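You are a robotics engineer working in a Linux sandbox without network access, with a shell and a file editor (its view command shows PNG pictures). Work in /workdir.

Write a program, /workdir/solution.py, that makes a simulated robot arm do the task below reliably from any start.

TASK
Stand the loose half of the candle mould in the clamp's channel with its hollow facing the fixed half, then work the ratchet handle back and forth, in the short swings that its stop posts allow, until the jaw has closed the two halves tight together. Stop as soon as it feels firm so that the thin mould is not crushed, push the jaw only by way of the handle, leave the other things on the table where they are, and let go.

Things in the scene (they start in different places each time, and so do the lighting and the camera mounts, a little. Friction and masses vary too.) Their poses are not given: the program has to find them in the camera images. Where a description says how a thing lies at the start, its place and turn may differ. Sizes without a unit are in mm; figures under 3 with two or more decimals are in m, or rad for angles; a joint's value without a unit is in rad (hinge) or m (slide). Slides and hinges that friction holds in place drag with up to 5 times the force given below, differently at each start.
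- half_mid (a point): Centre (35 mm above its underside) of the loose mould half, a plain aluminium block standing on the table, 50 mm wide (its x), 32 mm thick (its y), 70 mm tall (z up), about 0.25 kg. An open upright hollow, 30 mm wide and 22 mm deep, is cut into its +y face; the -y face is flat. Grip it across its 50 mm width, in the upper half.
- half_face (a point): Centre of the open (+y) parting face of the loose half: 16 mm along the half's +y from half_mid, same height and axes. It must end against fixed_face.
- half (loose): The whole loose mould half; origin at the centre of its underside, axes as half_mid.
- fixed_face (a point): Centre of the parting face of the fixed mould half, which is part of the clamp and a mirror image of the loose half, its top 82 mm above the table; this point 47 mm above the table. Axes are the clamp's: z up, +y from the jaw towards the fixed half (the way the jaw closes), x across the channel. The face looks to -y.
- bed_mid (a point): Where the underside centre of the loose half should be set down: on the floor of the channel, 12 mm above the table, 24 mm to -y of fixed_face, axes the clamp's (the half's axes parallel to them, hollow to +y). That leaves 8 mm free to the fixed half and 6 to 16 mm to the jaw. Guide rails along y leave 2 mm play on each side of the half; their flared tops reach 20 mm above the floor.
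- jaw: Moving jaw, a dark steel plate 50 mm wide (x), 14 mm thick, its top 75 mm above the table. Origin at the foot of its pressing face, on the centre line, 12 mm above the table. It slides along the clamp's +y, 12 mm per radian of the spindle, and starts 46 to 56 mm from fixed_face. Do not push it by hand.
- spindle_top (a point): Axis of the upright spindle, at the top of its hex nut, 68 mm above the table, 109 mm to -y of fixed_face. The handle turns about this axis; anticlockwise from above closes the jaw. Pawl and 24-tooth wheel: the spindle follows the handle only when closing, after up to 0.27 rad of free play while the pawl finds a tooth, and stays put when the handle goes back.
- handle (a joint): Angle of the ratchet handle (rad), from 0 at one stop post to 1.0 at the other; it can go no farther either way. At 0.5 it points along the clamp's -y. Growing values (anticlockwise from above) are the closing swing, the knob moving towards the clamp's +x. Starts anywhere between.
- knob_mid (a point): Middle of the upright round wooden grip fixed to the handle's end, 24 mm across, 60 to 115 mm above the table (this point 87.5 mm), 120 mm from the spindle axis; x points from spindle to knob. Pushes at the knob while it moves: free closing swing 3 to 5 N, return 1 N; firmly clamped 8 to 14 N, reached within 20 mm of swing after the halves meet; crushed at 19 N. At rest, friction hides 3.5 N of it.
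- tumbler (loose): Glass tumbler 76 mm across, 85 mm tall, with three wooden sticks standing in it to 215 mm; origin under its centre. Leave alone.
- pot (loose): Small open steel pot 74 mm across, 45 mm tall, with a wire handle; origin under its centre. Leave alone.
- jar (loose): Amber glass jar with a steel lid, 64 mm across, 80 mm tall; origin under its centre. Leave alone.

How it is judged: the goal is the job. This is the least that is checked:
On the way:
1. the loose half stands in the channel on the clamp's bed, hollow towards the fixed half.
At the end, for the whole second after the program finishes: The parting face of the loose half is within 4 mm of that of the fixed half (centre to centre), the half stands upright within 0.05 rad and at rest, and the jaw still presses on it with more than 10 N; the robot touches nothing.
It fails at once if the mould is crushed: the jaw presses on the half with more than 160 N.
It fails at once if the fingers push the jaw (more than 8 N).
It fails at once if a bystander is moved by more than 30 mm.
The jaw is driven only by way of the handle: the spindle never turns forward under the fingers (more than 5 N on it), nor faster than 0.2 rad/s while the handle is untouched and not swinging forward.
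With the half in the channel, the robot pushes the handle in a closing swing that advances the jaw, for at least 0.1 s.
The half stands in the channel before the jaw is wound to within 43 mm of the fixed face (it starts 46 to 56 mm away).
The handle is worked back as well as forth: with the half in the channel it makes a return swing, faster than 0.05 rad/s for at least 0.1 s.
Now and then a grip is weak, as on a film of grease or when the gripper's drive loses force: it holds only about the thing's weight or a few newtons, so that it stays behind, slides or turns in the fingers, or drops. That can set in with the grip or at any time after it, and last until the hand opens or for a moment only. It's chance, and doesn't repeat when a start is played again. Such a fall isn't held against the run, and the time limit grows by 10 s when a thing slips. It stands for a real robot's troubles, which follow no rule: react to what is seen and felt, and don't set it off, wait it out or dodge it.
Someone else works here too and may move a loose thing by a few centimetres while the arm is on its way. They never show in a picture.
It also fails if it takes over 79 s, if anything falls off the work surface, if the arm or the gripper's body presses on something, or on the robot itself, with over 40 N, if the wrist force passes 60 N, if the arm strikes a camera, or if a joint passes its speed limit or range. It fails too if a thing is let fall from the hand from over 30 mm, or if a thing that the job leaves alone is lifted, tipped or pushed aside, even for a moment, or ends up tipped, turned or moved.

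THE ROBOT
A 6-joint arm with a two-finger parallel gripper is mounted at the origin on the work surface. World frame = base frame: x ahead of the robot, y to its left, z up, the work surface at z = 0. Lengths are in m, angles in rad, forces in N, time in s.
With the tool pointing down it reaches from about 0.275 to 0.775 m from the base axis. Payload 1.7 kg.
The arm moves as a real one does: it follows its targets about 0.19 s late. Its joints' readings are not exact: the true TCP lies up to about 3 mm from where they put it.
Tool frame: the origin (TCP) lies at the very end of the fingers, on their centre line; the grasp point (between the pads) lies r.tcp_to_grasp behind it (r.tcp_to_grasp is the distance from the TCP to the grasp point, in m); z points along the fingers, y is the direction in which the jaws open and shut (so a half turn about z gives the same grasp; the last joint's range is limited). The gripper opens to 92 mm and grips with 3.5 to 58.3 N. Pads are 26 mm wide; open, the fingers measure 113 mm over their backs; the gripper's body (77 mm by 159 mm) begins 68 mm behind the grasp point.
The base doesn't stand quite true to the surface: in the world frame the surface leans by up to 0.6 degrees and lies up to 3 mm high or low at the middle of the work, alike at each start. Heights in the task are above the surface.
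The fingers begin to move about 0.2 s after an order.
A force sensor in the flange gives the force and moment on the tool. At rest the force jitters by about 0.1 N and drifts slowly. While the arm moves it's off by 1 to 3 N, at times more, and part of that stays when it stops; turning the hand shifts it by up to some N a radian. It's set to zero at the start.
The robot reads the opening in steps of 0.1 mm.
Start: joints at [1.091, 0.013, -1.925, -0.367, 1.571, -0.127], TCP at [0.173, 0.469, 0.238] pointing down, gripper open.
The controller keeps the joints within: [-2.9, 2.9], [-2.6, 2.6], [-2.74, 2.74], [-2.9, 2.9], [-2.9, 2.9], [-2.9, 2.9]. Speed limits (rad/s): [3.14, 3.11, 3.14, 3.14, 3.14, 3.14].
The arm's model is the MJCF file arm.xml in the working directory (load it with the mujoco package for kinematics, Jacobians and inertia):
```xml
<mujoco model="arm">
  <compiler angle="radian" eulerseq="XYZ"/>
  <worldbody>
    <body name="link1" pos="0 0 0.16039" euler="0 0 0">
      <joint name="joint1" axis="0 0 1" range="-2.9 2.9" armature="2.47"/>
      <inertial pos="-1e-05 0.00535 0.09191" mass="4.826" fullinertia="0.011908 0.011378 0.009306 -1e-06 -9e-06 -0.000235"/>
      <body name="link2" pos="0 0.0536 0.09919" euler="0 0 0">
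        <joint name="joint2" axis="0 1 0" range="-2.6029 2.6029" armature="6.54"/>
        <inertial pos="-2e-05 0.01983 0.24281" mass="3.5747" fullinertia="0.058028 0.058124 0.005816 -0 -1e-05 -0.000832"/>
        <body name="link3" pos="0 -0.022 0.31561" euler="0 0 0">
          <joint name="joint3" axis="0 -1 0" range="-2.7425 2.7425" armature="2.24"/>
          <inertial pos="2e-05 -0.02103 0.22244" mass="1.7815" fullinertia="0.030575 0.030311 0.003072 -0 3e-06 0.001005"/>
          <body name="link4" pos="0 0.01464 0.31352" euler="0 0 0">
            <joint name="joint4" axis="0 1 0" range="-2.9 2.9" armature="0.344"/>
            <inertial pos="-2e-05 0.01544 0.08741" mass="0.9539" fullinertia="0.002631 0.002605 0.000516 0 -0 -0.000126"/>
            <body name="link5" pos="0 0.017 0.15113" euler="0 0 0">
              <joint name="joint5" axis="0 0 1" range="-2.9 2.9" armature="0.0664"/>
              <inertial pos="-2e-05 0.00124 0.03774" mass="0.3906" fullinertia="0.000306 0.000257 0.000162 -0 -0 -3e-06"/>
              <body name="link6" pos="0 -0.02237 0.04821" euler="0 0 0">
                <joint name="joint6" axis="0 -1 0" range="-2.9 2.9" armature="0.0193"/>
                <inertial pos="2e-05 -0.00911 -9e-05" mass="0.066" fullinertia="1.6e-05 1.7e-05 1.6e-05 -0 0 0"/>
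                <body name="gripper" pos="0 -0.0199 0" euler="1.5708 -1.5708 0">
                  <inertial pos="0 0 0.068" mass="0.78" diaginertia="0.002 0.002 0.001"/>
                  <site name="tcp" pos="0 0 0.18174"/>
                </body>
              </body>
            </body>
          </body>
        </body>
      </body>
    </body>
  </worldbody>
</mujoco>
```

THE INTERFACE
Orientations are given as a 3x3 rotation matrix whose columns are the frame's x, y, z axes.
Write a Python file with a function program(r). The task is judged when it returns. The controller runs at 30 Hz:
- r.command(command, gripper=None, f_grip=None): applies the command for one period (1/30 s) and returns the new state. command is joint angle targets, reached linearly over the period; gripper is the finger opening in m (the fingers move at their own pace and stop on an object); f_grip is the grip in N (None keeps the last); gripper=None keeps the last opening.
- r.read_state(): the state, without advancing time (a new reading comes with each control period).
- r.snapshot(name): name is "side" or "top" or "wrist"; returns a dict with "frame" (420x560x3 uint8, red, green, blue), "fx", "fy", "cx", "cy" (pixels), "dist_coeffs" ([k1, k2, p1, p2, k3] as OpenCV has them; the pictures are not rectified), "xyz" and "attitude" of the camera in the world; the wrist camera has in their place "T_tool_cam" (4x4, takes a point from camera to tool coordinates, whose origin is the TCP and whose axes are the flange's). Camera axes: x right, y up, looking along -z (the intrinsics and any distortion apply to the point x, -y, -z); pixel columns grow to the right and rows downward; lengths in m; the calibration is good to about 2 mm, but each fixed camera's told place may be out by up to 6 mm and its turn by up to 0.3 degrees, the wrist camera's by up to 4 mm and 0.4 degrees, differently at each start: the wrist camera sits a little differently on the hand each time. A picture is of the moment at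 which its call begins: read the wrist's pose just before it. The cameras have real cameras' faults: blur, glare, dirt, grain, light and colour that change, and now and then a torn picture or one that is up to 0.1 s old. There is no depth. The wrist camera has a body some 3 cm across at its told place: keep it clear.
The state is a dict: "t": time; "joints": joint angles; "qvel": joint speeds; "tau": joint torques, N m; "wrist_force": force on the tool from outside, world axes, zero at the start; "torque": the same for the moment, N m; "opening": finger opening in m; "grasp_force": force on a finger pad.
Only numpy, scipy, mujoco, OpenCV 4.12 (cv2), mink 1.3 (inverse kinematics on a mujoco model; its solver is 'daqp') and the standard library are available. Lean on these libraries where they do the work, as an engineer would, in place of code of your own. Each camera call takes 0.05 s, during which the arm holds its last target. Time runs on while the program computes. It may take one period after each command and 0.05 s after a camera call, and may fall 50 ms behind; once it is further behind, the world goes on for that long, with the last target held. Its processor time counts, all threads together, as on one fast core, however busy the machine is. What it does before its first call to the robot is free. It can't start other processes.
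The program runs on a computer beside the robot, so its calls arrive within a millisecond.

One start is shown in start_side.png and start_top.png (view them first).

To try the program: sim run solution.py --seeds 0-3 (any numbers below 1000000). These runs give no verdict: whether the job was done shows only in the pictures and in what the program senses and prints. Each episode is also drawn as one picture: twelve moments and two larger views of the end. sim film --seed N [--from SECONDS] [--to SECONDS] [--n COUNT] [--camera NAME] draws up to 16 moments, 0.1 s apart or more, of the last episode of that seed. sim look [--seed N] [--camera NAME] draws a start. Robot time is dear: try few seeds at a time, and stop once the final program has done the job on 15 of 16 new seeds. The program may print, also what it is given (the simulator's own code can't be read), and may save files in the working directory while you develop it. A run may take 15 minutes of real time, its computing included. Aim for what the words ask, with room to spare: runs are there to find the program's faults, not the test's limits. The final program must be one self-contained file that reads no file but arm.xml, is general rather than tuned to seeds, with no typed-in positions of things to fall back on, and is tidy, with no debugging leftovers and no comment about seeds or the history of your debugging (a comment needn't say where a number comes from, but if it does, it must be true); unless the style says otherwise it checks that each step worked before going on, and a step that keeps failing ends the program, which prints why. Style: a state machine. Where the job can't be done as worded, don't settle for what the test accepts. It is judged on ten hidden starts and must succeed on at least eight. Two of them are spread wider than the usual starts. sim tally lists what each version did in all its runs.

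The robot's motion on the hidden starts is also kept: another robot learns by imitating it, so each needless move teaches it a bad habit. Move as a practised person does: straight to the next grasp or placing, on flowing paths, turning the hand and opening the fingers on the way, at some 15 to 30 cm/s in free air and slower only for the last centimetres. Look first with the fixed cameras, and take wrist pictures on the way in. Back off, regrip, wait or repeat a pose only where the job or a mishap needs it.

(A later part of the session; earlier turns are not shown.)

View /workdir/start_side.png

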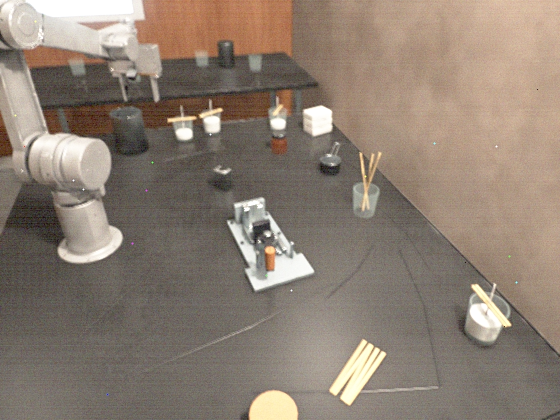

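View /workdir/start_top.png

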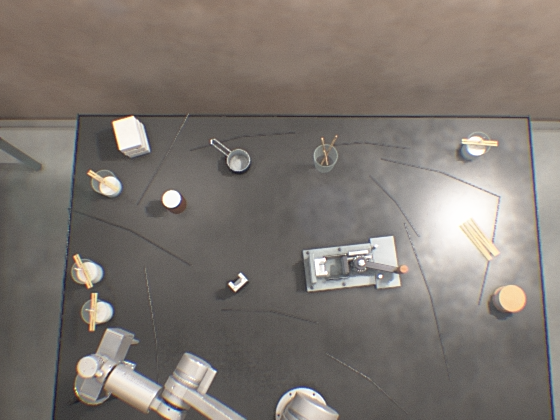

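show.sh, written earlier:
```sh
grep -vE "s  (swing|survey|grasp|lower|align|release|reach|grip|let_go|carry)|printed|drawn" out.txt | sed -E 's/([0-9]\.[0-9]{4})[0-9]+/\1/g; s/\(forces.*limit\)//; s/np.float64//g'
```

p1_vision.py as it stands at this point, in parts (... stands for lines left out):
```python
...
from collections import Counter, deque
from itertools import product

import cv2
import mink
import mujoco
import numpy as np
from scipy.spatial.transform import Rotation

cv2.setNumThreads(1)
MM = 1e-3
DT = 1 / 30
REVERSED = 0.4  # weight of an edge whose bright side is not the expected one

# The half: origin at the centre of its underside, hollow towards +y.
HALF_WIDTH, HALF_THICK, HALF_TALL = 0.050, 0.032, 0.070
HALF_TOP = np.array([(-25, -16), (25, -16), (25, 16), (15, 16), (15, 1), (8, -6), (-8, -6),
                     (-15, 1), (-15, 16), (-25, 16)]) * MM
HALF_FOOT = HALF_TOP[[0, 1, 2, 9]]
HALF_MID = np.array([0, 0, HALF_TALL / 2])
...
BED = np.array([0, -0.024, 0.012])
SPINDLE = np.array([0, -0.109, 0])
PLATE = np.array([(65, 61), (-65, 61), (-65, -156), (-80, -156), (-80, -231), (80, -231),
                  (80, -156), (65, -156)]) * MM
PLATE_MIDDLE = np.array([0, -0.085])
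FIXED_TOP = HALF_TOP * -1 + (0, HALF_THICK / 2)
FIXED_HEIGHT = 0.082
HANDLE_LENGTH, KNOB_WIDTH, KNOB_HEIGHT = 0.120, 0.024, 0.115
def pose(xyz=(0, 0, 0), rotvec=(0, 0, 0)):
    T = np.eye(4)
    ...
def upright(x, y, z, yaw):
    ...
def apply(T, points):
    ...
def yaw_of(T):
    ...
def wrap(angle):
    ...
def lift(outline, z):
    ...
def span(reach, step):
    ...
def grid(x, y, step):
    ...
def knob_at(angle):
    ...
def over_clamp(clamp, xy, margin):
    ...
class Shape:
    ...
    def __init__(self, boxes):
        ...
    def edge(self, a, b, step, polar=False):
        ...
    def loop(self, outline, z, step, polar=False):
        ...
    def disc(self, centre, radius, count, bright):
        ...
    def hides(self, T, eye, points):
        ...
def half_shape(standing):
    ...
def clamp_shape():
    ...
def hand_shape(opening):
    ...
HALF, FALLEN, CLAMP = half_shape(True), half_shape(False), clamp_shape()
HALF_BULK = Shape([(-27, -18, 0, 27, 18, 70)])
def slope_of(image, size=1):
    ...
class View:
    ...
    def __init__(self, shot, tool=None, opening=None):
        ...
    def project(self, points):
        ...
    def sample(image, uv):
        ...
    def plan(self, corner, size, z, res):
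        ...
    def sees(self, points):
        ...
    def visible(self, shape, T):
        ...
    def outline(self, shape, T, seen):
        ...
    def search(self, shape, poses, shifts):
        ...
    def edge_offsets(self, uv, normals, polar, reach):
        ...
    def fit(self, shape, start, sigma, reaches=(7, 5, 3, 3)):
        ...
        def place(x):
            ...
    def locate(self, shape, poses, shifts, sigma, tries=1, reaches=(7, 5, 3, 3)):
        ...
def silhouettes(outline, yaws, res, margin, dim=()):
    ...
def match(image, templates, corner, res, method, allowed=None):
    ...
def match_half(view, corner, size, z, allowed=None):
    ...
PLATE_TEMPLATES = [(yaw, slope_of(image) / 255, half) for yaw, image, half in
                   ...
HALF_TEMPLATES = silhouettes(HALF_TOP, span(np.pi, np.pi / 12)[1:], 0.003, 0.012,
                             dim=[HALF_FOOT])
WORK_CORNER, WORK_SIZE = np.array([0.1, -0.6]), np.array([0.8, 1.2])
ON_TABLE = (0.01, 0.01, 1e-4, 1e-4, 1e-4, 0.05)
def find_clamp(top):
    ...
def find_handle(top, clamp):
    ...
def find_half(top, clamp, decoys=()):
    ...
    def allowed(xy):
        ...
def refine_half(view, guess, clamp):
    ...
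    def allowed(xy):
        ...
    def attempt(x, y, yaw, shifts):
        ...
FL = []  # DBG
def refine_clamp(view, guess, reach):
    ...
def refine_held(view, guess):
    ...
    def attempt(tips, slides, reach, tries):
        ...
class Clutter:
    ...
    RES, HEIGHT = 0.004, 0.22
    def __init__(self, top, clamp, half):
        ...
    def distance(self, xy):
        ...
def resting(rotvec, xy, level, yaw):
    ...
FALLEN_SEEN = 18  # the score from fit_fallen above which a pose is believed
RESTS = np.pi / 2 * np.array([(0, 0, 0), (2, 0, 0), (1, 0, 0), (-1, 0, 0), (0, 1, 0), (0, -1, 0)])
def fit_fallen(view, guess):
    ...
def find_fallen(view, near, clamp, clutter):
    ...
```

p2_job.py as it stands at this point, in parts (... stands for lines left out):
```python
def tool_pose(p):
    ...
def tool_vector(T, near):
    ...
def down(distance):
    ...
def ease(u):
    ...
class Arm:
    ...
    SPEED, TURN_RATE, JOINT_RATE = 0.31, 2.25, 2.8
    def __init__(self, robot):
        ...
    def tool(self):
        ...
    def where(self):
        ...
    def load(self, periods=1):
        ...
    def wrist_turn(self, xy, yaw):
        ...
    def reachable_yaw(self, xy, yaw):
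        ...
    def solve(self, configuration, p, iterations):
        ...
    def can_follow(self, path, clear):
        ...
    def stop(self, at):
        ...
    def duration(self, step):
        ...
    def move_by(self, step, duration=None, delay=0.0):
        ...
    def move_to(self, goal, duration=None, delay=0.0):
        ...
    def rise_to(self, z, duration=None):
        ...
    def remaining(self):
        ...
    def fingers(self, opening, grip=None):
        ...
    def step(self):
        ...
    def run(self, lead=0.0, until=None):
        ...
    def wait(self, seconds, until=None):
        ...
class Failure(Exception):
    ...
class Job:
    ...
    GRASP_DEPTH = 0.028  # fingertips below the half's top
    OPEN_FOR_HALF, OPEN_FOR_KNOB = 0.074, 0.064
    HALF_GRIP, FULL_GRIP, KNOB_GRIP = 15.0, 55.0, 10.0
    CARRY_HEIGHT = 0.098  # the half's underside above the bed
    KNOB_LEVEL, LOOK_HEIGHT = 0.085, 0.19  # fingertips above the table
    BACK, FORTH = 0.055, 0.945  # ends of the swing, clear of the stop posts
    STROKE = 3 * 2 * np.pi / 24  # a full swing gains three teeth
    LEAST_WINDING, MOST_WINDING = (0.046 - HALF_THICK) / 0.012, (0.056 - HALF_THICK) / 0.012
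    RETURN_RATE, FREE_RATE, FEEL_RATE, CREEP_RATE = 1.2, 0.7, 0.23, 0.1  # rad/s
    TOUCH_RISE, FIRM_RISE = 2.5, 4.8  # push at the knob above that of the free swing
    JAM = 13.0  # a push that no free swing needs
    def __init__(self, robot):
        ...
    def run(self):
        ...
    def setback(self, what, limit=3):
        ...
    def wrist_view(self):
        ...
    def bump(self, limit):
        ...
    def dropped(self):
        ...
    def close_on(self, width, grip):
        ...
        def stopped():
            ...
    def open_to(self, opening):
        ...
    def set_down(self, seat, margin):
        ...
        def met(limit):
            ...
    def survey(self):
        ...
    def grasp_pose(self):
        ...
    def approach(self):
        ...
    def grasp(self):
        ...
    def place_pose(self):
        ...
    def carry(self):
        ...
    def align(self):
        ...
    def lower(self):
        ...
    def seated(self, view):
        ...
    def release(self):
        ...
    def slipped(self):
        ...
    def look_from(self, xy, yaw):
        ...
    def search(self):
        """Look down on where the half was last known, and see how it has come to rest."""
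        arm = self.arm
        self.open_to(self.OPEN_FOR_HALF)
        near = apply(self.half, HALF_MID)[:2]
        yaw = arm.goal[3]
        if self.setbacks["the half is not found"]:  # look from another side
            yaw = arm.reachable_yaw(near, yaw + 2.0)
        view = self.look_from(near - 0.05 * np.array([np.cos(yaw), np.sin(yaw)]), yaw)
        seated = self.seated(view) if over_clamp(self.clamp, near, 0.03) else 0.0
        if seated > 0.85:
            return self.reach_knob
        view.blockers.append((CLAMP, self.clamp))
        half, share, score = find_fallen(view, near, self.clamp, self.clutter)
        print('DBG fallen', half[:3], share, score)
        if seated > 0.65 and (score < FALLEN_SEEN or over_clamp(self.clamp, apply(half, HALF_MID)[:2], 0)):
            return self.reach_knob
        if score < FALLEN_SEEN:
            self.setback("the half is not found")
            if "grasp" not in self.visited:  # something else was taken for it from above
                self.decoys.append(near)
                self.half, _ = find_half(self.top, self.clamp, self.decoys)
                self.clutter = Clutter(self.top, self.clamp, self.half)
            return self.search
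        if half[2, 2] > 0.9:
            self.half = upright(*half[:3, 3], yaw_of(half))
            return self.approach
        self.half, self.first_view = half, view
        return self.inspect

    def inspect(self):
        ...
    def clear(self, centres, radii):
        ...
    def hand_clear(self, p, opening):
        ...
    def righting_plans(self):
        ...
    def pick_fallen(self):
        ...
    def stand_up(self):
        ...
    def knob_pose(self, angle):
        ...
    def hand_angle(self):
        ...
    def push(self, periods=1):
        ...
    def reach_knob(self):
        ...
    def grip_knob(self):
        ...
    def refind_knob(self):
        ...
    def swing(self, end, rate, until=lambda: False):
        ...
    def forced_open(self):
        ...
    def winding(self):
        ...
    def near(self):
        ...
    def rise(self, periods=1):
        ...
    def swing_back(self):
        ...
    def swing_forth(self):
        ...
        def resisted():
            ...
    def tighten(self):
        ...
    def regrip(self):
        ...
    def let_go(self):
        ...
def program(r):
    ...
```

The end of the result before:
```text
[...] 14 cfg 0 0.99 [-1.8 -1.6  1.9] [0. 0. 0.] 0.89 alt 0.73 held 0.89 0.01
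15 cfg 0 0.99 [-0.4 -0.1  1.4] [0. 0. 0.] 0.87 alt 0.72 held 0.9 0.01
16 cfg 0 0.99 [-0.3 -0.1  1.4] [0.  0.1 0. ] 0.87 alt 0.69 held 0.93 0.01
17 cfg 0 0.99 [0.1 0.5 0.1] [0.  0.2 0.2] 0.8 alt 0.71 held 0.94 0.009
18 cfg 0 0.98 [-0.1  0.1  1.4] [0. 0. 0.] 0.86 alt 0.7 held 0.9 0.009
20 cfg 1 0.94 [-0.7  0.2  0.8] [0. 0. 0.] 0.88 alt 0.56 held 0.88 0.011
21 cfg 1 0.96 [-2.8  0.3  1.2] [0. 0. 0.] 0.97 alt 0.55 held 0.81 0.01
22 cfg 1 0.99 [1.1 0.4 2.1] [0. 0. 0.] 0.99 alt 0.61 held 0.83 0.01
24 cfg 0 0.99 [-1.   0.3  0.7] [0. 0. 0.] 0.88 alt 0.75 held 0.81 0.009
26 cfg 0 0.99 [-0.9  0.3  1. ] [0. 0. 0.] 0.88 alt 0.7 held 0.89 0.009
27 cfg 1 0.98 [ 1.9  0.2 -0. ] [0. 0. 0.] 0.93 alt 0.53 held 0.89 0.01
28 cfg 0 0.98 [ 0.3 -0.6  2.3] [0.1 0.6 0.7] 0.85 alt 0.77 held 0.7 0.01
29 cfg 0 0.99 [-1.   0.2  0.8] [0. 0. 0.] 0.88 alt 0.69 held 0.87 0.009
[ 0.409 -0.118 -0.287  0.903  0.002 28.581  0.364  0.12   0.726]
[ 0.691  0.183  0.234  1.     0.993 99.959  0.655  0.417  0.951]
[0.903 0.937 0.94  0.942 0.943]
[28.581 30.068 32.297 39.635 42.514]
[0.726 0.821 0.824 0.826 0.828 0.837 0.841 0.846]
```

```bash
cd /workdir; cat p1_vision.py p2_job.py | grep -v "DBG" | python -c "
import sys,re
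s=sys.stdin.read()
s=re.sub(r'\n{4,}','\n\n\n',s)
s=re.sub(r'(\S)\n\n(def |class )',r'\1\n\n\n\2',s)
s=s.replace('from scipy.spatial.transform import Rotation\n','')
s=s.replace('half, share, score = find_fallen','half, _, score = find_fallen')
open('solution.py','w').write(s)"; python -m pyflakes solution.py 2>&1 | head; awk 'length>102{print FILENAME": "FNR}' solution.py; sed -n '1,/^class Failure/p' solution.py
```

```bash
cd /workdir; sim run solution.py --seeds 1000-1007 > out.txt; sh show.sh
```

```text
solution.py: 296
solution.py: 850
solution.py: 953
solution.py: 979
solution.py: 1083
solution.py: 1196
"""Stand the loose mould half in the clamp, then ratchet the jaw shut until it feels firm.

The top camera gives the rough places of half, clamp and knob; the wrist camera refines them by
fitting edge models; the wrist force tells when the half is down and when the clamp is tight.
"""
from collections import Counter, deque
from itertools import product

import cv2
import mink
import mujoco
import numpy as np

cv2.setNumThreads(1)
MM = 1e-3
DT = 1 / 30
REVERSED = 0.4  # weight of an edge whose bright side is not the expected one

# The half: origin at the centre of its underside, hollow towards +y.
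HALF_WIDTH, HALF_THICK, HALF_TALL = 0.050, 0.032, 0.070
HALF_TOP = np.array([(-25, -16), (25, -16), (25, 16), (15, 16), (15, 1), (8, -6), (-8, -6),
                     (-15, 1), (-15, 16), (-25, 16)]) * MM
HALF_FOOT = HALF_TOP[[0, 1, 2, 9]]
HALF_MID = np.array([0, 0, HALF_TALL / 2])

# The clamp: origin on the table below fixed_face.
BED = np.array([0, -0.024, 0.012])
SPINDLE = np.array([0, -0.109, 0])
PLATE = np.array([(65, 61), (-65, 61), (-65, -156), (-80, -156), (-80, -231), (80, -231),
                  (80, -156), (65, -156)]) * MM
PLATE_MIDDLE = np.array([0, -0.085])
FIXED_TOP = HALF_TOP * -1 + (0, HALF_THICK / 2)
FIXED_HEIGHT = 0.082
HANDLE_LENGTH, KNOB_WIDTH, KNOB_HEIGHT = 0.120, 0.024, 0.115


# ---------------------------------------------------------------- geometry


def pose(xyz=(0, 0, 0), rotvec=(0, 0, 0)):
    T = np.eye(4)
    T[:3, :3] = cv2.Rodrigues(np.array(rotvec, float))[0]
    T[:3, 3] = xyz
    return T


def upright(x, y, z, yaw):
    return pose((x, y, z), (0, 0, yaw))


def apply(T, points):
    return np.asarray(points) @ T[:3, :3].T + T[:3, 3]


def yaw_of(T):
    return np.arctan2(T[1, 0], T[0, 0])


def wrap(angle):
    return (angle + np.pi) % (2 * np.pi) - np.pi


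def lift(outline, z):
    return np.c_[outline, np.full(len(outline), z)]


def span(reach, step):
    n = round(reach / step)
    return np.arange(-n, n + 1) * step


def grid(x, y, step):
    """Level shifts out to x and y either way."""
    return np.array(list(product(span(x, step), span(y, step), [0])))


def knob_at(angle):
    """Foot of the knob in the clamp's frame for a handle angle."""
    return SPINDLE + HANDLE_LENGTH * np.array([np.sin(angle - 0.5), -np.cos(angle - 0.5), 0])


def over_clamp(clamp, xy, margin):
    """Whether world places lie over the clamp's plate, widened by the margin."""
    local = (xy - clamp[:2, 3]) @ clamp[:2, :2] - PLATE_MIDDLE
    width = np.where(local[..., 1] < margin - 0.071, 0.080, 0.065)
    return (np.abs(local[..., 0]) < width + margin) & (np.abs(local[..., 1]) < 0.146 + margin)


class Shape:
    """Points along a thing's edges, and boxes that stand for its bulk and may hide them.

    Each point has a tangent and a flag that says whether the face on its left is the brighter.
    """

    def __init__(self, boxes):
        self.boxes = np.array(boxes, float).reshape(-1, 2, 3) * MM
        self.points, self.tangents = np.zeros((2, 0, 3))
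        self.polar = np.zeros(0, bool)

    def edge(self, a, b, step, polar=False):
        a, b = np.array(a, float), np.array(b, float)
        length = np.linalg.norm(b - a)
        n = max(1, round(length / step) - 1)
        self.points = np.r_[self.points, np.linspace(a, b, n + 2)[1:-1]]
        self.tangents = np.r_[self.tangents, np.tile((b - a) / length, (n, 1))]
        self.polar = np.r_[self.polar, np.full(n, polar)]

    def loop(self, outline, z, step, polar=False):
        corners = lift(outline, z)
        for a, b in zip(corners, np.roll(corners, -1, 0)):
            self.edge(a, b, step, polar)

    def disc(self, centre, radius, count, bright):
        angles = np.linspace(0, 2 * np.pi if bright else -2 * np.pi, count, endpoint=False)
        corners = radius / np.cos(np.pi / count) * np.c_[np.cos(angles), np.sin(angles)]
        self.loop(corners + centre[:2], centre[2], radius, polar=True)

    def hides(self, T, eye, points):
        """Which world points this shape, placed at T, hides from the eye."""
        to_local = np.linalg.inv(T)
        eye = apply(to_local, eye)
        rays = apply(to_local, points) - eye + 1e-12
        lo = (self.boxes[:, None, 0] + 0.4 * MM - eye) / rays
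        hi = (self.boxes[:, None, 1] - 0.4 * MM - eye) / rays
        enter, leave = np.minimum(lo, hi).max(2), np.maximum(lo, hi).min(2)
        return ((enter < leave) & (enter < 1) & (leave > 0)).any(0)


def half_shape(standing):
    """The half; when it is known to stand, its bright top counts most."""
    shape = Shape([(-25, -16, 0, 25, -6, 70), (-25, -16, 0, -15, 16, 70), (15, -16, 0, 25, 16, 70),
                   (-25, -16, 0, 25, 16, 10)])
    shape.loop(HALF_TOP, HALF_TALL, (2.5 if standing else 3.5) * MM, polar=standing)
    shape.loop(HALF_FOOT, 0, 5 * MM)
    shape.edge((-0.015, 0.016, 0.01), (0.015, 0.016, 0.01), (8 if standing else 3.5) * MM)
    for x, y in HALF_TOP[[0, 1, 2, 3, 8, 9]]:
        shape.edge((x, y, 0.006), (x, y, HALF_TALL), (8 if standing else 5) * MM)
    return shape


def clamp_shape():
    shape = Shape([(-65, -156, 0, 65, 61, 12), (-80, -231, 0, 80, -156, 12),
                   (-25, 0, 12, 25, 32, 82), (-44, 32, 12, 44, 46, 78),
                   (-25, -70, 12, 25, -46, 75), (-25, -135, 12, 45, -80, 60)])
    shape.loop(PLATE, BED[2], 6 * MM, polar=True)
    shape.loop(FIXED_TOP, FIXED_HEIGHT, 2.5 * MM, polar=True)
    shape.edge((-0.044, 0.046, 0.078), (0.044, 0.046, 0.078), 5 * MM)  # back wall
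    for side in (-1, 1):
        shape.edge((side * 0.03, -0.156, BED[2]), (side * 0.08, -0.156, BED[2]), 5 * MM)  # seam
        shape.disc((side * 0.0475, -0.163, 0.061), 0.004, 8, bright=True)  # stop post
        for y in (0.045, -0.055):
            shape.disc((side * 0.055, y, 0.016), 0.0047, 12, bright=False)  # bolt head
    shape.disc(SPINDLE + (0, 0, 0.068), 0.0103, 16, bright=True)  # nut
    return shape


def hand_shape(opening):
    """The fingers and the gripper's body in the tool frame, a little oversize."""
    y = opening / 2 / MM
    return Shape([(-15, y - 1, -80, 15, y + 16, 2), (-15, -y - 16, -80, 15, 1 - y, 2),
                  (-42, -150, -150, 42, 150, -115)])


HALF, FALLEN, CLAMP = half_shape(True), half_shape(False), clamp_shape()
HALF_BULK = Shape([(-27, -18, 0, 27, 18, 70)])


# ---------------------------------------------------------------- vision


def slope_of(image, size=1):
    """The brightness slope per pixel, as a two-channel picture."""
    scale = 1 / 2 if size == 1 else 1 / 8
    return cv2.merge([cv2.Sobel(image, -1, 1, 0, ksize=size, scale=scale),
                      cv2.Sobel(image, -1, 0, 1, ksize=size, scale=scale)])


class View:
    """An undistorted picture and the pose of the camera that took it."""

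    def __init__(self, shot, tool=None, opening=None):
        self.K = np.array([[shot["fx"], 0, shot["cx"]], [0, shot["fy"], shot["cy"]], [0, 0, 1]])
        self.colour = cv2.undistort(shot["frame"], self.K, np.array(shot["dist_coeffs"]))
        grey = cv2.cvtColor(self.colour, cv2.COLOR_RGB2GRAY)
        self.tool, self.blockers = tool, []
        if tool is None:
            camera = np.eye(4)
            camera[:3, :3], camera[:3, 3] = shot["attitude"], shot["xyz"]
        else:
            camera = tool @ shot["T_tool_cam"]
            grey = cv2.medianBlur(grey, 3)
            self.blockers.append((hand_shape(opening), tool))
        self.grey = grey.astype(np.float32)
        self.slope = slope_of(cv2.GaussianBlur(self.grey, (0, 0), 2))
        self.eye = camera[:3, 3]
        self.P = self.K @ np.linalg.inv(camera @ np.diag([1., -1, -1, 1]))[:3]

    def project(self, points):
        h = points @ self.P[:, :3].T + self.P[:, 3]
        return h[..., :2] / h[..., 2:]

    @staticmethod
    def sample(image, uv):
        return cv2.remap(image, uv.astype(np.float32), None, cv2.INTER_LINEAR,
                         borderMode=cv2.BORDER_REPLICATE)

    def plan(self, corner, size, z, res):
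        """The picture laid on the level plane at height z: columns along x, rows along y."""
        grid = np.array([[res, 0, corner[0]], [0, res, corner[1]], [0, 0, z], [0, 0, 1]])
        return cv2.warpPerspective(self.grey, self.P @ grid, tuple(int(s / res) for s in size),
                                   flags=cv2.INTER_LINEAR | cv2.WARP_INVERSE_MAP,
                                   borderMode=cv2.BORDER_REPLICATE)

    def sees(self, points):
        """Which world points are in the picture and not behind a known blocker."""
        uv = self.project(points)
        seen = ((uv > 6) & (uv < np.array(self.grey.shape[::-1]) - 6)).all(1)
        for shape, T in self.blockers:
            seen &= ~shape.hides(T, self.eye, points)
        return seen

    def visible(self, shape, T):
        points = apply(T, shape.points)
        return self.sees(points) & ~shape.hides(T, self.eye, points)

    def outline(self, shape, T, seen):
        """Pixels of a shape's seen points, and unit normals there towards the bright side."""
        points = apply(T, shape.points[seen])
        uv = self.project(points)
        along = self.project(points + 1e-4 * shape.tangents[seen] @ T[:3, :3].T) - uv
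        along /= np.linalg.norm(along, axis=1, keepdims=True) + 1e-12
        return uv, np.c_[along[:, 1], -along[:, 0]]

    def search(self, shape, poses, shifts):
        """The poses, each moved by its best world shift, ranked by how well edges line up."""
        ranked = [(-np.inf, poses[0])]
        for T in poses:
            seen = self.visible(shape, T)
            if seen.sum() < 12:
                continue
            normals = self.outline(shape, T, seen)[1].astype(np.float32)
            g = self.sample(self.slope, self.project(apply(T, shape.points[seen]) + shifts[:, None]))
            across = g[..., 0] * normals[:, 0] + g[..., 1] * normals[:, 1]
            along = np.abs(g[..., 0] * normals[:, 1] - g[..., 1] * normals[:, 0])
            across = np.maximum(across, -across * np.where(shape.polar[seen], REVERSED, 1))
            score = ((across - along) / (np.abs(across) + along + 4)).mean(1)
            ranked.append((score.max(), pose(shifts[score.argmax()]) @ T))
        return [T for _, T in sorted(ranked, key=lambda entry: -entry[0])]

    def edge_offsets(self, uv, normals, polar, reach):
        """How far along each normal the nearest clear edge lies (pixels), and its strength."""
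        steps = np.arange(-reach - 2, reach + 3)
        line = uv[:, None] + steps[:, None] * normals[:, None]
        side = normals[:, None, ::-1] * (1, -1)
        profile = sum(self.sample(self.grey, line + k * side) for k in (-1.5, 0, 1.5)) / 3
        slope = (profile[:, 2:] - profile[:, :-2]) / 2
        slope = np.maximum(slope, -slope * np.where(polar, REVERSED, 1)[:, None])
        left, mid, right = slope[:, :-2], slope[:, 1:-1], slope[:, 2:]
        peaks = np.where((mid >= left) & (mid > right), mid, 0)
        k = (peaks * np.exp(-(steps[2:-2] / reach) ** 2)).argmax(1)
        rows = np.arange(len(k))
        a, b, c = left[rows, k], mid[rows, k], right[rows, k]
        fraction = np.clip(0.5 * (a - c) / np.minimum(a - 2 * b + c, -1e-6), -0.5, 0.5)
        return k - reach + fraction, peaks[rows, k]

    def fit(self, shape, start, sigma, reaches=(7, 5, 3, 3)):
        """Refine a pose on the picture's edges; returns it and the share of edge points found.

        sigma says how far the pose may stray, along and about the shape's own axes. A seventh
        unknown lets bright faces bloom outwards.
        """
        x, sigma, share = np.zeros(7), np.array(sigma), 0.0

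        def place(x):
            return start @ pose(x[:3] * sigma[:3], x[3:6] * sigma[3:])

        for reach in reaches:
            seen = self.visible(shape, place(x))
            if seen.sum() < 25:
                return start, 0.0
            points, polar = shape.points[seen], shape.polar[seen]
            uv, normals = self.outline(shape, place(x), seen)
            bloom = -0.5 * polar
            offset, strength = self.edge_offsets(uv + x[6] * bloom[:, None] * normals, normals,
                                                 polar, reach)
            J = [((self.project(apply(place(x + d), points)) - uv) * normals).sum(1) * 1e3
                 for d in 1e-3 * np.eye(6, 7)]
            J, step = np.stack([*J, bloom], 1), np.zeros(7)
            for _ in range(4):
                miss = offset - J @ step
                w = np.clip(strength / 8, 0, 1) / (1 + (miss / (0.25 * reach)) ** 2) ** 2
                step = np.linalg.solve(J.T * w @ J + np.eye(7), J.T * w @ offset - x)
            x += step
            found = (np.abs(offset - J @ step) < 1.3) & (strength > 2)
            burnt = self.sample(self.grey, uv[:, None] + normals[:, None] * [[-3], [3]]).min(1) > 245
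            found = np.maximum(found, 0.4 * burnt * polar)  # an edge lost in pure white is not a plain miss
            share = found[polar].mean() if polar.any() else found.mean()
        return place(x), share

    def locate(self, shape, poses, shifts, sigma, tries=1, reaches=(7, 5, 3, 3)):
        """Search, refine the most promising poses and return the best (pose, share)."""
        fits = [self.fit(shape, T, sigma, reaches) for T in self.search(shape, poses, shifts)[:tries]]
        return max(fits, key=lambda fit: fit[1])


def silhouettes(outline, yaws, res, margin, dim=()):
    """Templates of a bright outline on a dark ground, one for each yaw; dim parts are half lit."""
    templates = []
    for yaw in yaws:
        R = upright(0, 0, 0, yaw)[:2, :2]
        half = np.ceil((np.abs(outline @ R.T).max(0) + margin) / res).astype(int)
        size = 2 * half + 1
        image = np.zeros(8 * size[::-1], np.uint8)  # drawn eight times finer, then averaged
        for part, level in [(part, 60) for part in dim] + [(outline, 255)]:
            corners = np.round(8 * (part @ R.T / res + half) + 3.5).astype(np.int32)
            cv2.fillPoly(image, [corners], level)
        image = cv2.resize(image, tuple(size), interpolation=cv2.INTER_AREA).astype(np.float32)
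        templates.append((yaw, cv2.GaussianBlur(image, (0, 0), 0.6), half))
    return templates


def match(image, templates, corner, res, method, allowed=None):
    """Best (score, x, y, yaw) of each template in a plan view, the best first."""
    if allowed is not None:
        rows, cols = np.indices(image.shape[:2])
        allowed = allowed(np.stack([cols, rows], -1) * res + corner)
    found = []
    for yaw, template, half in templates:
        score = cv2.matchTemplate(image, template, method)
        if allowed is not None:
            score *= allowed[half[1]:-half[1], half[0]:-half[0]]
        _, best, _, at = cv2.minMaxLoc(score)
        found.append((best, *((at + half) * res + corner), yaw))
    return sorted(found, reverse=True)


def match_half(view, corner, size, z, allowed=None):
    """Best (score, x, y, yaw) for the bright top of a half that stands at height z."""
    plan = view.plan(corner, size, z + HALF_TALL, 0.003)
    plan += 12 * (np.indices(plan.shape).sum(0) % 2)  # a fine chequer, so faint marks score low
    return match(plan, HALF_TEMPLATES, corner, 0.003, cv2.TM_CCOEFF_NORMED, allowed)[0]


PLATE_TEMPLATES = [(yaw, slope_of(image) / 255, half) for yaw, image, half in
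                   silhouettes(PLATE - PLATE_MIDDLE, span(np.pi, np.pi / 36)[1:], 0.008, 0.016)]
HALF_TEMPLATES = silhouettes(HALF_TOP, span(np.pi, np.pi / 12)[1:], 0.003, 0.012,
                             dim=[HALF_FOOT])
WORK_CORNER, WORK_SIZE = np.array([0.1, -0.6]), np.array([0.8, 1.2])
ON_TABLE = (0.01, 0.01, 1e-4, 1e-4, 1e-4, 0.05)


def find_clamp(top):
    """The clamp's pose in the top picture, and the share of its edges that were found."""
    plan = top.plan(WORK_CORNER, WORK_SIZE, BED[2], 0.004)
    detail = cv2.GaussianBlur(plan, (0, 0), 1) - cv2.GaussianBlur(plan, (0, 0), 6)
    edges = slope_of(detail[::2, ::2], 3)
    edges /= np.linalg.norm(edges, axis=2, keepdims=True) + 4  # faint and strong count alike
    _, x, y, yaw = match(edges, PLATE_TEMPLATES, WORK_CORNER, 0.008, cv2.TM_CCORR)[0]
    poses = [upright(x, y, 0, yaw + flip + turn) @ pose((*-PLATE_MIDDLE, 0))
             for flip in (0, np.pi) for turn in span(0.075, 0.025)]
    return top.locate(CLAMP, poses, grid(0.012, 0.016, 0.004), ON_TABLE, 3, (3, 2, 2))


def find_handle(top, clamp):
    """The handle's angle from the wooden knob's colour, and how well the knob stands out."""
    angles = np.arange(-0.2, 1.2, 0.01)
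    disc = [(x, y, KNOB_HEIGHT - 0.005) for x, y in product(span(0.009, 0.003), repeat=2)
            if np.hypot(x, y) < 0.01]
    points = np.array([apply(clamp, knob_at(a) + disc) for a in angles])
    rgb = top.sample(top.colour, top.project(points)).mean(1)
    warmth = rgb[:, 0] - rgb[:, 2]
    warmth -= np.median(warmth)
    weight = np.maximum(warmth - 0.5 * warmth.max(), 0)
    return np.average(angles, weights=weight + 1e-9), warmth.max()


def find_half(top, clamp, decoys=()):
    """The standing half's pose in the top picture, within reach and off the clamp, and a score."""
    def allowed(xy):
        radius = np.linalg.norm(xy, axis=-1)
        free = (radius > 0.25) & (radius < 0.78) & ~over_clamp(clamp, xy, 0.01)
        for decoy in decoys:
            free &= np.linalg.norm(xy - decoy, axis=-1) > 0.04
        return free

    score, x, y, yaw = match_half(top, WORK_CORNER, WORK_SIZE, 0, allowed)
    return upright(x, y, 0, yaw), score


def refine_half(view, guess, clamp):
    """The standing half's pose from a wrist picture, and the share of its edges found."""
    centre, z, reach = guess[:2, 3], guess[2, 3], 0.065

    def allowed(xy):
        return (np.linalg.norm(xy - centre, axis=-1) < reach) & (
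            over_clamp(clamp, centre, 0) | ~over_clamp(clamp, xy, 0))

    def attempt(x, y, yaw, shifts):
        return [view.locate(HALF, [upright(x, y, z, yaw + flip + turn) for turn in span(0.12, 0.12)],
                            shifts, (0.01, 0.01, 0.006, 0.005, 0.005, 0.2)) for flip in (0, np.pi)]

    size = np.full(2, 2 * reach + 0.09)
    _, x, y, yaw = match_half(view, centre - size / 2, size, z, allowed)
    fits = attempt(x, y, yaw, grid(0.004, 0.004, 0.002))
    if max(share for _, share in fits) < 0.65:  # the top does not stand out: go by edges alone
        fits += attempt(*centre, yaw_of(guess), grid(0.045, 0.045, 0.0025))
    return max(fits, key=lambda fit: fit[1])


def refine_clamp(view, guess, reach):
    """The clamp's pose from a wrist picture, and the share of its edges found."""
    return view.locate(CLAMP, [guess], grid(reach, reach, 0.0025),
                       (0.01, 0.01, 0.006, 0.006, 0.006, 0.03))


def refine_held(view, guess):
    """The pose of the half between the fingers, where it may have slid or turned."""
    def attempt(tips, slides, reach, tries):
        pivot = np.array([0, 0, HALF_TALL - 0.015])
        poses = [guess @ pose(pivot - (0, 0, slide), (tip, 0, 0)) @ pose(-pivot)
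                 for tip in tips for slide in slides]
        return view.locate(HALF, poses, grid(0.0045, reach, 0.0015) @ guess[:3, :3].T,
                           (0.006, 0.01, 0.01, 0.03, 0.004, 0.008), tries)

    fingers, view.blockers = view.blockers, []
    half, share = attempt(span(0.08, 0.08), span(0.003, 0.003), 0.003, 2)
    if share < 0.75:
        moved = attempt(span(0.4, 0.1), np.arange(-0.008, 0.025, 0.004), 0.009, 4)
        if moved[1] > share + 0.1:
            half, share = moved
    view.blockers = fingers
    return half, share


class Clutter:
    """Whatever stood out from the table in the top picture, other than the clamp and the half."""

    RES, HEIGHT = 0.004, 0.22

    def __init__(self, top, clamp, half):
        plan = top.plan(WORK_CORNER, WORK_SIZE, 0.04, self.RES).astype(np.uint8)
        busy = cv2.subtract(cv2.medianBlur(plan, 3), cv2.medianBlur(plan, 41)) > 20
        xy = np.stack(np.indices(plan.shape)[::-1], -1) * self.RES + WORK_CORNER
        busy &= ~over_clamp(clamp, xy, 0.035) & (np.linalg.norm(xy - half[:2, 3], axis=-1) > 0.055)
        busy = cv2.morphologyEx(busy.astype(np.uint8), cv2.MORPH_OPEN, np.ones((2, 2), np.uint8))
        self.room = cv2.distanceTransform(1 - busy, cv2.DIST_L2, 5) * self.RES

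    def distance(self, xy):
        cell = np.round((xy - WORK_CORNER) / self.RES).astype(int)
        cell = np.clip(cell, 0, np.array(self.room.shape[::-1]) - 1)
        return self.room[cell[..., 1], cell[..., 0]]


def resting(rotvec, xy, level, yaw):
    """The half, turned over by rotvec, at rest on a level surface with its centre above xy."""
    turn = pose(rotvec=rotvec)
    height = np.abs(turn[2, :3]) @ (HALF_WIDTH, HALF_THICK, HALF_TALL)
    return upright(*xy, level + height / 2, yaw) @ turn @ pose(-HALF_MID)


FALLEN_SEEN = 18  # the score from fit_fallen above which a pose is believed
RESTS = np.pi / 2 * np.array([(0, 0, 0), (2, 0, 0), (1, 0, 0), (-1, 0, 0), (0, 1, 0), (0, -1, 0)])


def fit_fallen(view, guess):
    """Refine a resting pose; returns it, the share of edges found, and the found less the missed."""
    up = np.abs(guess[2, :3])
    half, share = view.fit(FALLEN, guess, (*0.01 - 0.006 * up, *0.005 + 0.1 * up), (4, 3, 2, 2))
    return half, share, (share - 0.55) * view.visible(FALLEN, half).sum()


def find_fallen(view, near, clamp, clutter):
    """The half near a place, on whichever face it came to rest, as fit_fallen gives it."""
    res, corner = 0.004, near - 0.2
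    plan = view.plan(corner, (0.4, 0.4), 0.035, res)
    xy = np.stack(np.indices(plan.shape)[::-1], -1) * res + corner
    table = view.sees(lift(xy.reshape(-1, 2), 0.035)).reshape(plan.shape)
    table &= ~over_clamp(clamp, xy, 0.01) & (clutter.distance(xy) > 0.015)
    busy = np.minimum(np.linalg.norm(slope_of(plan), axis=2), 15)
    busy = cv2.GaussianBlur(busy * table, (0, 0), 6) * table
    spots = []
    for _ in range(3):
        spot = xy.reshape(-1, 2)[busy.argmax()]
        busy[np.linalg.norm(xy - spot, axis=-1) < 0.05] = 0
        spots.append((spot, 0))
    if over_clamp(clamp, near, 0):  # tried last, as the clamp's own edges can pass for a half
        spots.append((near, FIXED_HEIGHT - 0.003))
    fits = []
    for spot, level in spots:
        for rest in RESTS:
            poses = [resting(rest, spot, level, yaw) for yaw in span(np.pi, 0.15)[1:]]
            fits += [fit_fallen(view, T)
                     for T in view.search(FALLEN, poses, grid(0.033, 0.033, 0.003))[:3]]
        if max(fit[2] for fit in fits) > FALLEN_SEEN:
            break
    return max(fits, key=lambda fit: fit[2])


# ---------------------------------------------------------------- arm


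def tool_pose(p):
    """The tool's pose for (x, y, z, yaw, pitch); at zero pitch it points straight down."""
    return upright(*p[:4]) @ pose(rotvec=(0, p[4], 0)) @ np.diag([1., -1, -1, 1])


def tool_vector(T, near):
    """The (x, y, z, yaw, pitch) of a tool pose, with the yaw within half a turn of `near`."""
    yaw = near + wrap(np.arctan2(T[0, 1], -T[1, 1]) - near)
    return np.array([*T[:3, 3], yaw, np.arctan2(-T[2, 0], -T[2, 2])])


def down(distance):
    return np.array([0, 0, -distance, 0, 0])


def ease(u):
    u = np.clip(u, 0, 1)
    return u ** 3 * (10 - 15 * u + 6 * u * u)


class Arm:
    """Streams the tool along a sum of minimum-jerk moves, which may overlap and so blend."""

    SPEED, TURN_RATE, JOINT_RATE = 0.31, 2.25, 2.8

    def __init__(self, robot):
        self.robot = robot
        model = mujoco.MjModel.from_xml_path("arm.xml")
        self.target, self.sensed, self.trial = (mink.Configuration(model) for _ in range(3))
        self.task = mink.FrameTask("tcp", "site", position_cost=1.0, orientation_cost=0.3)
        self.limits = [mink.ConfigurationLimit(model, min_distance_from_limits=0.03)]
        self.state = robot.read_state()
        self.target.update(self.state["joints"])
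        self.loads = deque([np.zeros(6)], maxlen=8)
        self.opening = self.grip = None
        self.stop(tool_vector(self.tool(), self.target.q[0] - self.target.q[5]))

    def tool(self):
        self.sensed.update(self.state["joints"])
        return self.sensed.get_transform_frame_to_world("tcp", "site").as_matrix()

    def where(self):
        return tool_vector(self.tool(), self.reference[3])

    def load(self, periods=1):
        """Force and moment on the tool, averaged over the last few periods."""
        return np.mean(list(self.loads)[-periods:], 0)

    def wrist_turn(self, xy, yaw):
        """Roughly the last joint's angle with the tool pointing down at xy with this yaw."""
        return np.arctan2(xy[1], xy[0]) - np.arcsin(0.063 / np.hypot(*xy[:2])) - yaw

    def reachable_yaw(self, xy, yaw):
        """The yaw, give or take whole turns, that keeps the last joint nearest its middle."""
        turn = self.wrist_turn(xy, yaw)
        return yaw + turn - wrap(turn)

    def solve(self, configuration, p, iterations):
        """Bring a configuration towards a tool pose; true if it gets there."""
        self.task.set_target(mink.SE3.from_matrix(tool_pose(p)))
        for _ in range(iterations):
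            velocity = mink.solve_ik(configuration, [self.task], DT, "daqp", 1e-6, limits=self.limits)
            configuration.integrate_inplace(velocity, DT)
        return np.linalg.norm(self.task.compute_error(configuration)) < 0.003

    def can_follow(self, path, clear):
        """Whether the arm can pass through these poses with its wrist links clear of everything."""
        self.trial.update(self.target.q)
        for a, b in zip([self.goal, *path], path):
            for p in np.linspace(a, b, 9)[1:]:
                if not self.solve(self.trial, p, 4) or abs(np.sin(self.trial.q[4])) < 0.25:
                    return False
            links = [self.trial.data.body(name).xpos for name in ("link4", "link5", "link6")]
            if not clear(np.array(links), np.array([0.06, 0.05, 0.045])):
                return False
        return True

    def stop(self, at):
        """Drop all moves and hold a pose."""
        self.goal = self.reference = np.array(at, float)
        self.moves = []

    def duration(self, step):
        distance, turn = np.linalg.norm(step[:3]), np.hypot(step[3], 2.5 * step[4])
        return max(0.45 + 1.5 * distance, 0.45 + 0.5 * turn,
                   1.875 * distance / self.SPEED, 1.875 * turn / self.TURN_RATE)

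    def move_by(self, step, duration=None, delay=0.0):
        step = np.array(step, float)
        duration = duration or self.duration(step)
        self.moves.append([step, duration, -delay])
        self.goal = self.goal + step

    def move_to(self, goal, duration=None, delay=0.0):
        self.move_by(goal - self.goal, duration, delay)

    def rise_to(self, z, duration=None):
        if z > self.goal[2]:
            self.move_by(down(self.goal[2] - z), duration)

    def remaining(self):
        return max((duration - age for _, duration, age in self.moves), default=0.0)

    def fingers(self, opening, grip=None):
        self.opening, self.grip = opening, grip

    def step(self):
        """Run one control period."""
        self.reference = self.goal.copy()
        for move in self.moves:
            move[2] += DT
            self.reference -= move[0] * (1 - ease(move[2] / move[1]))
        self.moves = [move for move in self.moves if move[2] < move[1]]
        before = self.target.q
        self.solve(self.target, self.reference, 2)
        change = self.target.q - before
        self.target.update(before + change / max(1, np.abs(change).max() / (self.JOINT_RATE * DT)))
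        self.state = self.robot.command(self.target.q, self.opening, self.grip)
        self.loads.append(np.r_[self.state["wrist_force"], self.state["torque"]])

    def run(self, lead=0.0, until=None):
        """Step until the moves have `lead` seconds left (negative: that long past their end).

        Returns True if `until` came true first.
        """
        return self.wait(self.remaining() - lead, until)

    def wait(self, seconds, until=None):
        for _ in range(round(seconds / DT)):
            self.step()
            if until is not None and until():
                return True
        return False


# ---------------------------------------------------------------- job


class Failure(Exception):
```

```text
seed 1000: ran (17.79 s, 0.12 s of it while the program computed)
  peaks : {'wrist_N': 13.09, 'joint_speed': 0.31}; upsets: ['half was moved 30 mm at 1.2 s']
      0.0 s  approach
     15.3 s  tighten
             the push at the knob rose by 6.3 N
    The halves are clamped firmly.
seed 1001: ran (23.37 s, 0.14 s of it while the program computed)
  peaks : {'wrist_N': 15.79, 'joint_speed': 0.47}; upsets: ['half was moved 31 mm at 1.4 s']
      0.0 s  approach
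     20.8 s  tighten
             the push at the knob rose by 5.2 N
    The halves are clamped firmly.
seed 1002: ran (24.01 s, 0.11 s of it while the program computed)
  peaks : {'wrist_N': 13.23, 'joint_speed': 0.66}
      0.0 s  approach
     21.5 s  tighten
             the push at the knob rose by 5.0 N
    The halves are clamped firmly.
seed 1003: ran (21.5 s, 0.13 s of it while the program computed)
  peaks : {'wrist_N': 14.16, 'joint_speed': 0.62}; upsets: ['half was moved 34 mm at 1.1 s']
      0.0 s  approach
      4.1 s  slipped
             the half slipped out of the fingers
      4.4 s  approach
     19.0 s  tighten
             the push at the knob rose by 6.5 N
    The halves are clamped firmly.
seed 1004: ran (19.94 s, 0.11 s of it while the program computed)
  peaks : {'wrist_N': 12.62, 'joint_speed': 0.66}; upsets: ['half was moved 32 mm at 1.3 s']
      0.0 s  approach
     17.4 s  tighten
             the push at the knob rose by 6.1 N
    The halves are clamped firmly.
seed 1005: ran (21.84 s, 0.11 s of it while the program computed)
  peaks : {'wrist_N': 17.24, 'joint_speed': 0.62}
      0.0 s  approach
     19.3 s  tighten
             the push at the knob rose by 5.8 N
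    The halves are clamped firmly.
seed 1006: ran (22.57 s, 0.14 s of it while the program computed)
  peaks : {'wrist_N': 16.05, 'joint_speed': 0.69}; upsets: ['half was moved 27 mm at 1.4 s']
      0.0 s  approach
     20.0 s  tighten
             the push at the knob rose by 7.4 N
    The halves are clamped firmly.
seed 1007: ran (21.31 s, 0.14 s of it while the program computed)
  peaks : {'wrist_N': 18.03, 'joint_speed': 0.71}; upsets: ['half was moved 19 mm at 1.6 s']
      0.0 s  approach
     18.8 s  tighten
             the push at the knob rose by 7.0 N
    The halves are clamped firmly.
8 run
```

```bash
cd /workdir; sim run solution.py --seeds 1008-1015 > out.txt; sh show.sh; awk 'length>102{print length": "$0}' solution.py; grep -n -i "dbg\|seed\|note" solution.py; python - <<'E'
import cv2,glob,numpy as np
o=[]
for s in range(1000,1016):
    im=cv2.imread(glob.glob(f'pics/film_*_{s}.png')[0]);c=cv2.resize(im[800:1000,720:1040],None,fx=1.5,fy=1.5,interpolation=cv2.INTER_CUBIC);cv2.putText(c,str(s),(4,16),0,.6,(0,255,255));o.append(c)
cv2.imwrite('m.png',np.vstack([np.hstack(o[i:i+4]) for i in range(0,16,4)]))
E
```

View /workdir/m.png

```text
seed 1008: ran (21.59 s, 0.12 s of it while the program computed)
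  peaks : {'wrist_N': 14.04, 'joint_speed': 0.85}; upsets: ['half was moved 19 mm at 1.7 s']
      0.0 s  approach
     19.1 s  tighten
             the push at the knob rose by 5.7 N
    The halves are clamped firmly.
seed 1009: ran (26.09 s, 0.12 s of it while the program computed)
  peaks : {'wrist_N': 15.87, 'joint_speed': 0.59}; upsets: ['half was moved 32 mm at 1.8 s']
      0.0 s  approach
     23.6 s  tighten
             the push at the knob rose by 6.8 N
    The halves are clamped firmly.
seed 1010: ran (19.02 s, 0.12 s of it while the program computed)
  peaks : {'wrist_N': 15.77, 'joint_speed': 0.51}
      0.0 s  approach
     15.8 s  tighten
             the push at the knob rose by 4.0 N
    The halves are clamped firmly.
seed 1011: ran (24.08 s, 0.12 s of it while the program computed)
  peaks : {'wrist_N': 14.63, 'joint_speed': 0.5}; upsets: ['half was moved 32 mm at 1.5 s']
      0.0 s  approach
     21.6 s  tighten
             the push at the knob rose by 6.0 N
    The halves are clamped firmly.
seed 1012: ran (23.22 s, 0.12 s of it while the program computed)
  peaks : {'wrist_N': 16.72, 'joint_speed': 0.5}
      0.0 s  approach
      4.2 s  slipped
             the half slipped out of the fingers
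      4.5 s  approach
     20.7 s  tighten
             the push at the knob rose by 6.8 N
    The halves are clamped firmly.
seed 1013: ran (20.29 s, 0.12 s of it while the program computed)
  peaks : {'wrist_N': 18.72, 'joint_speed': 0.74}; upsets: ['half was moved 30 mm at 1.9 s']
      0.0 s  approach
     17.8 s  tighten
             the push at the knob rose by 5.5 N
    The halves are clamped firmly.
seed 1014: ran (21.74 s, 0.14 s of it while the program computed)
  peaks : {'wrist_N': 15.22, 'joint_speed': 0.8}
      0.0 s  approach
      4.5 s  slipped
             the half slipped out of the fingers
      4.8 s  approach
     19.2 s  tighten
             the push at the knob rose by 5.8 N
    The halves are clamped firmly.
seed 1015: ran (20.99 s, 0.12 s of it while the program computed)
  peaks : {'wrist_N': 24.86, 'joint_speed': 0.63}; upsets: ['half was moved 29 mm at 1.8 s']
      0.0 s  approach
     18.5 s  tighten
             the push at the knob rose by 6.1 N
    The halves are clamped firmly.
8 run
108:             found = np.maximum(found, 0.4 * burnt * polar)  # an edge lost in pure white is not a plain miss
103:         clamp, clamp_share = refine_clamp(view, self.clamp, 0.04 if self.setbacks[unclear] else 0.0225)
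107:         if seated > 0.65 and (score < FALLEN_SEEN or over_clamp(self.clamp, apply(half, HALF_MID)[:2], 0)):
104:             half, _, score = fit_fallen(view, view.search(FALLEN, [twin], grid(0.008, 0.008, 0.002))[0])
104:         return np.array([*apply(self.clamp, knob_at(angle) + (0, 0, self.KNOB_LEVEL)), self.heading, 0])
103:         if self.swing(self.FORTH, lambda: self.FEEL_RATE if self.near() else self.FREE_RATE, resisted):
681:        """Note a failed check; the same one failing again and again ends the program."""
```

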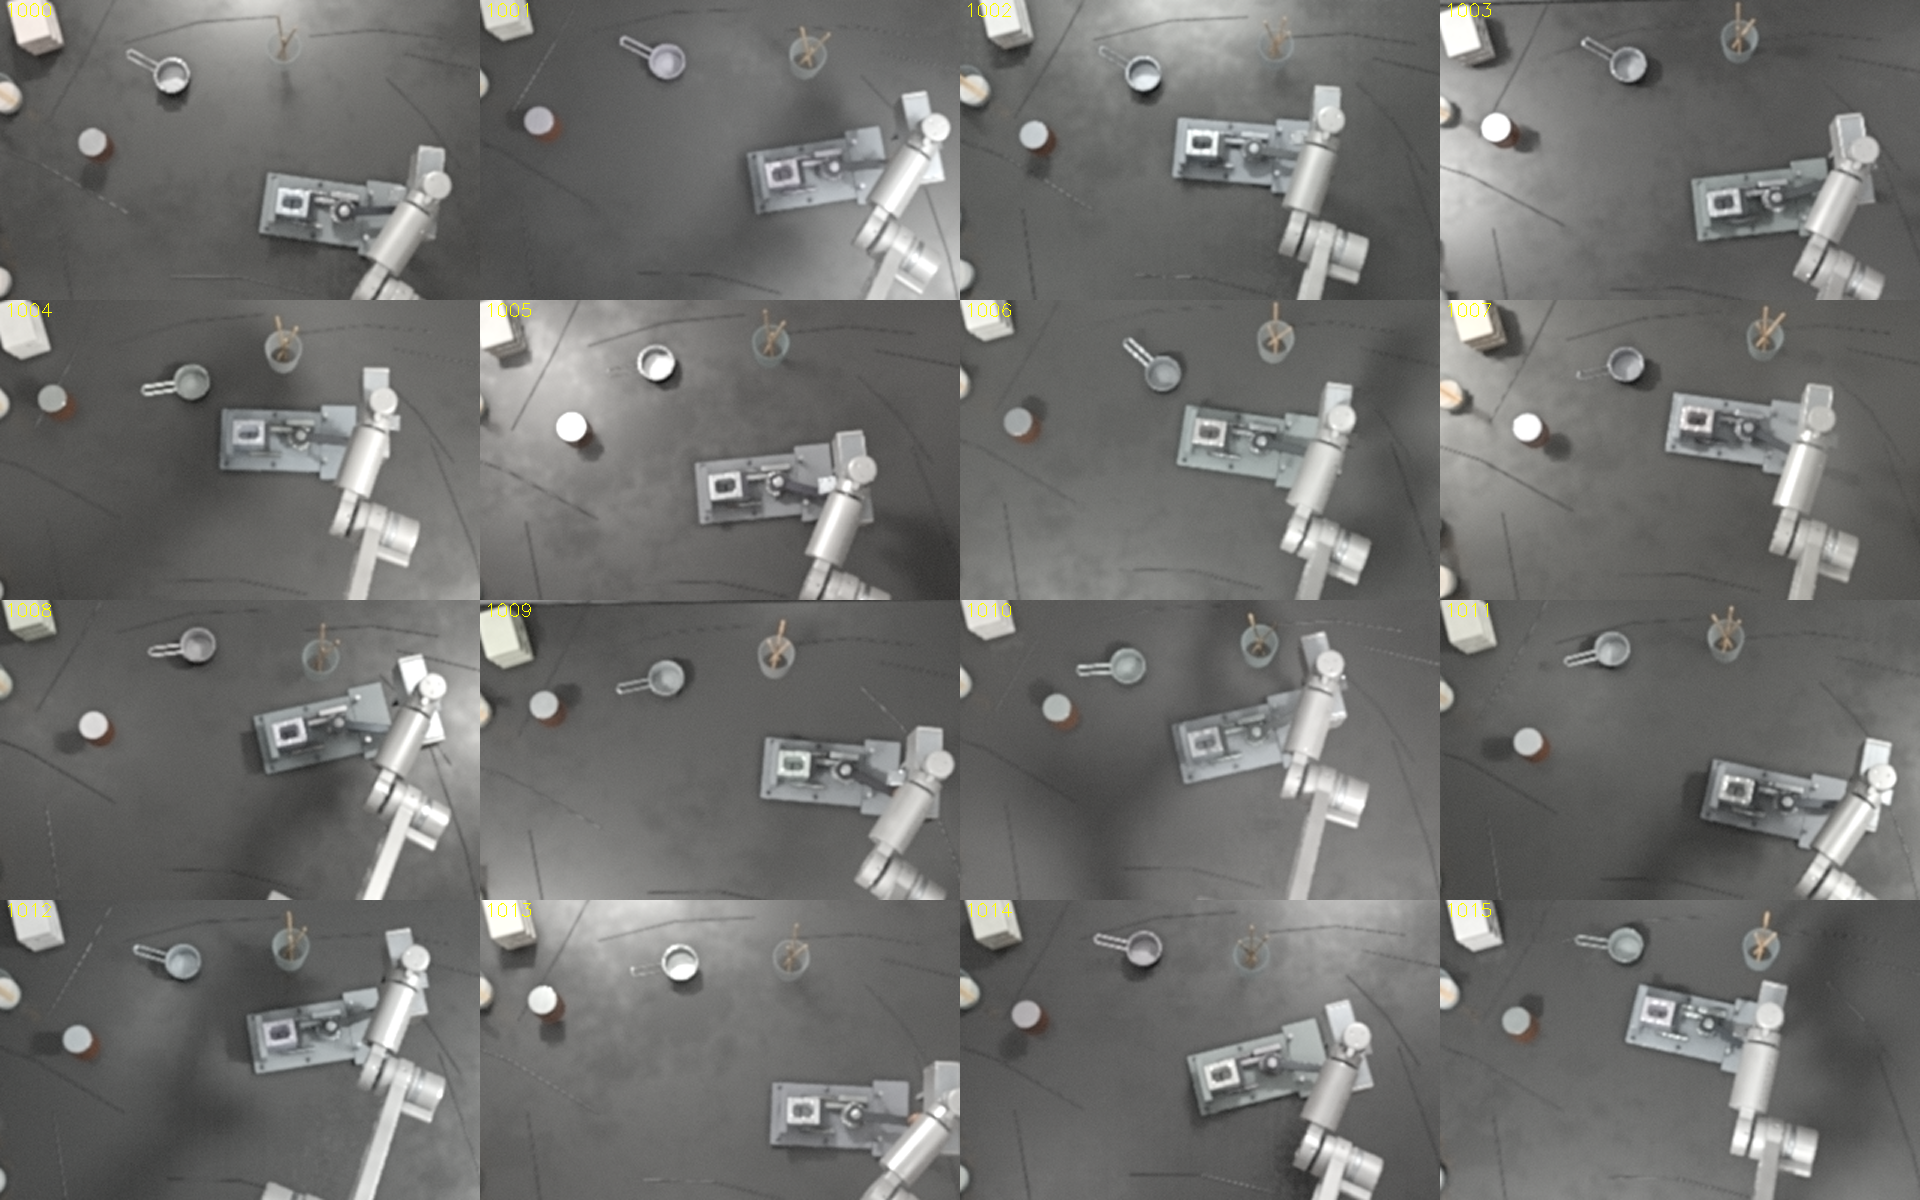

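```bash
cd /workdir; sim tally | tail -25; wc -l solution.py
```

```text
versions 1-6: 33 runs
version 7, dev.py: 4 runs, on seeds 20-23; peak wrist force 20 N, highest fall 89 mm, largest shift of a thing to be left alone 0 mm
version 8, dev.py: 1 runs, on seeds 102; peak wrist force 17 N, highest fall 0 mm, largest shift of a thing to be left alone 0 mm
version 9, dev.py: 1 runs, on seeds 1; peak wrist force 17 N, highest fall 48 mm, largest shift of a thing to be left alone 0 mm
version 10, dev.py: 1 runs, on seeds 132; peak wrist force 13 N, highest fall 0 mm, largest shift of a thing to be left alone 0 mm
version 11, dev.py: 1 runs, on seeds 160; peak wrist force 15 N, highest fall 23 mm, largest shift of a thing to be left alone 0 mm
version 12, dev.py: 1 runs, on seeds 125; peak wrist force 56 N, highest fall 0 mm, largest shift of a thing to be left alone 0 mm
version 13, dev.py: 1 runs, on seeds 160; peak wrist force 61 N, highest fall 30 mm, largest shift of a thing to be left alone 0 mm
version 14, dev.py: 1 runs, on seeds 125; peak wrist force 51 N, highest fall 0 mm, largest shift of a thing to be left alone 0 mm
version 15, dev.py: 1 runs, on seeds 128; peak wrist force 13 N, highest fall 0 mm, largest shift of a thing to be left alone 0 mm
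version 16, dev.py: 1 runs, on seeds 160; peak wrist force 34 N, highest fall 30 mm, largest shift of a thing to be left alone 0 mm
version 17, dev.py: 1 runs, on seeds 125; peak wrist force 52 N, highest fall 0 mm, largest shift of a thing to be left alone 0 mm
version 18, solution.py as it stands: 16 runs, on seeds 1000-1015; peak wrist force 25 N, highest fall 0 mm, largest shift of a thing to be left alone 0 mm
1242 solution.py
```

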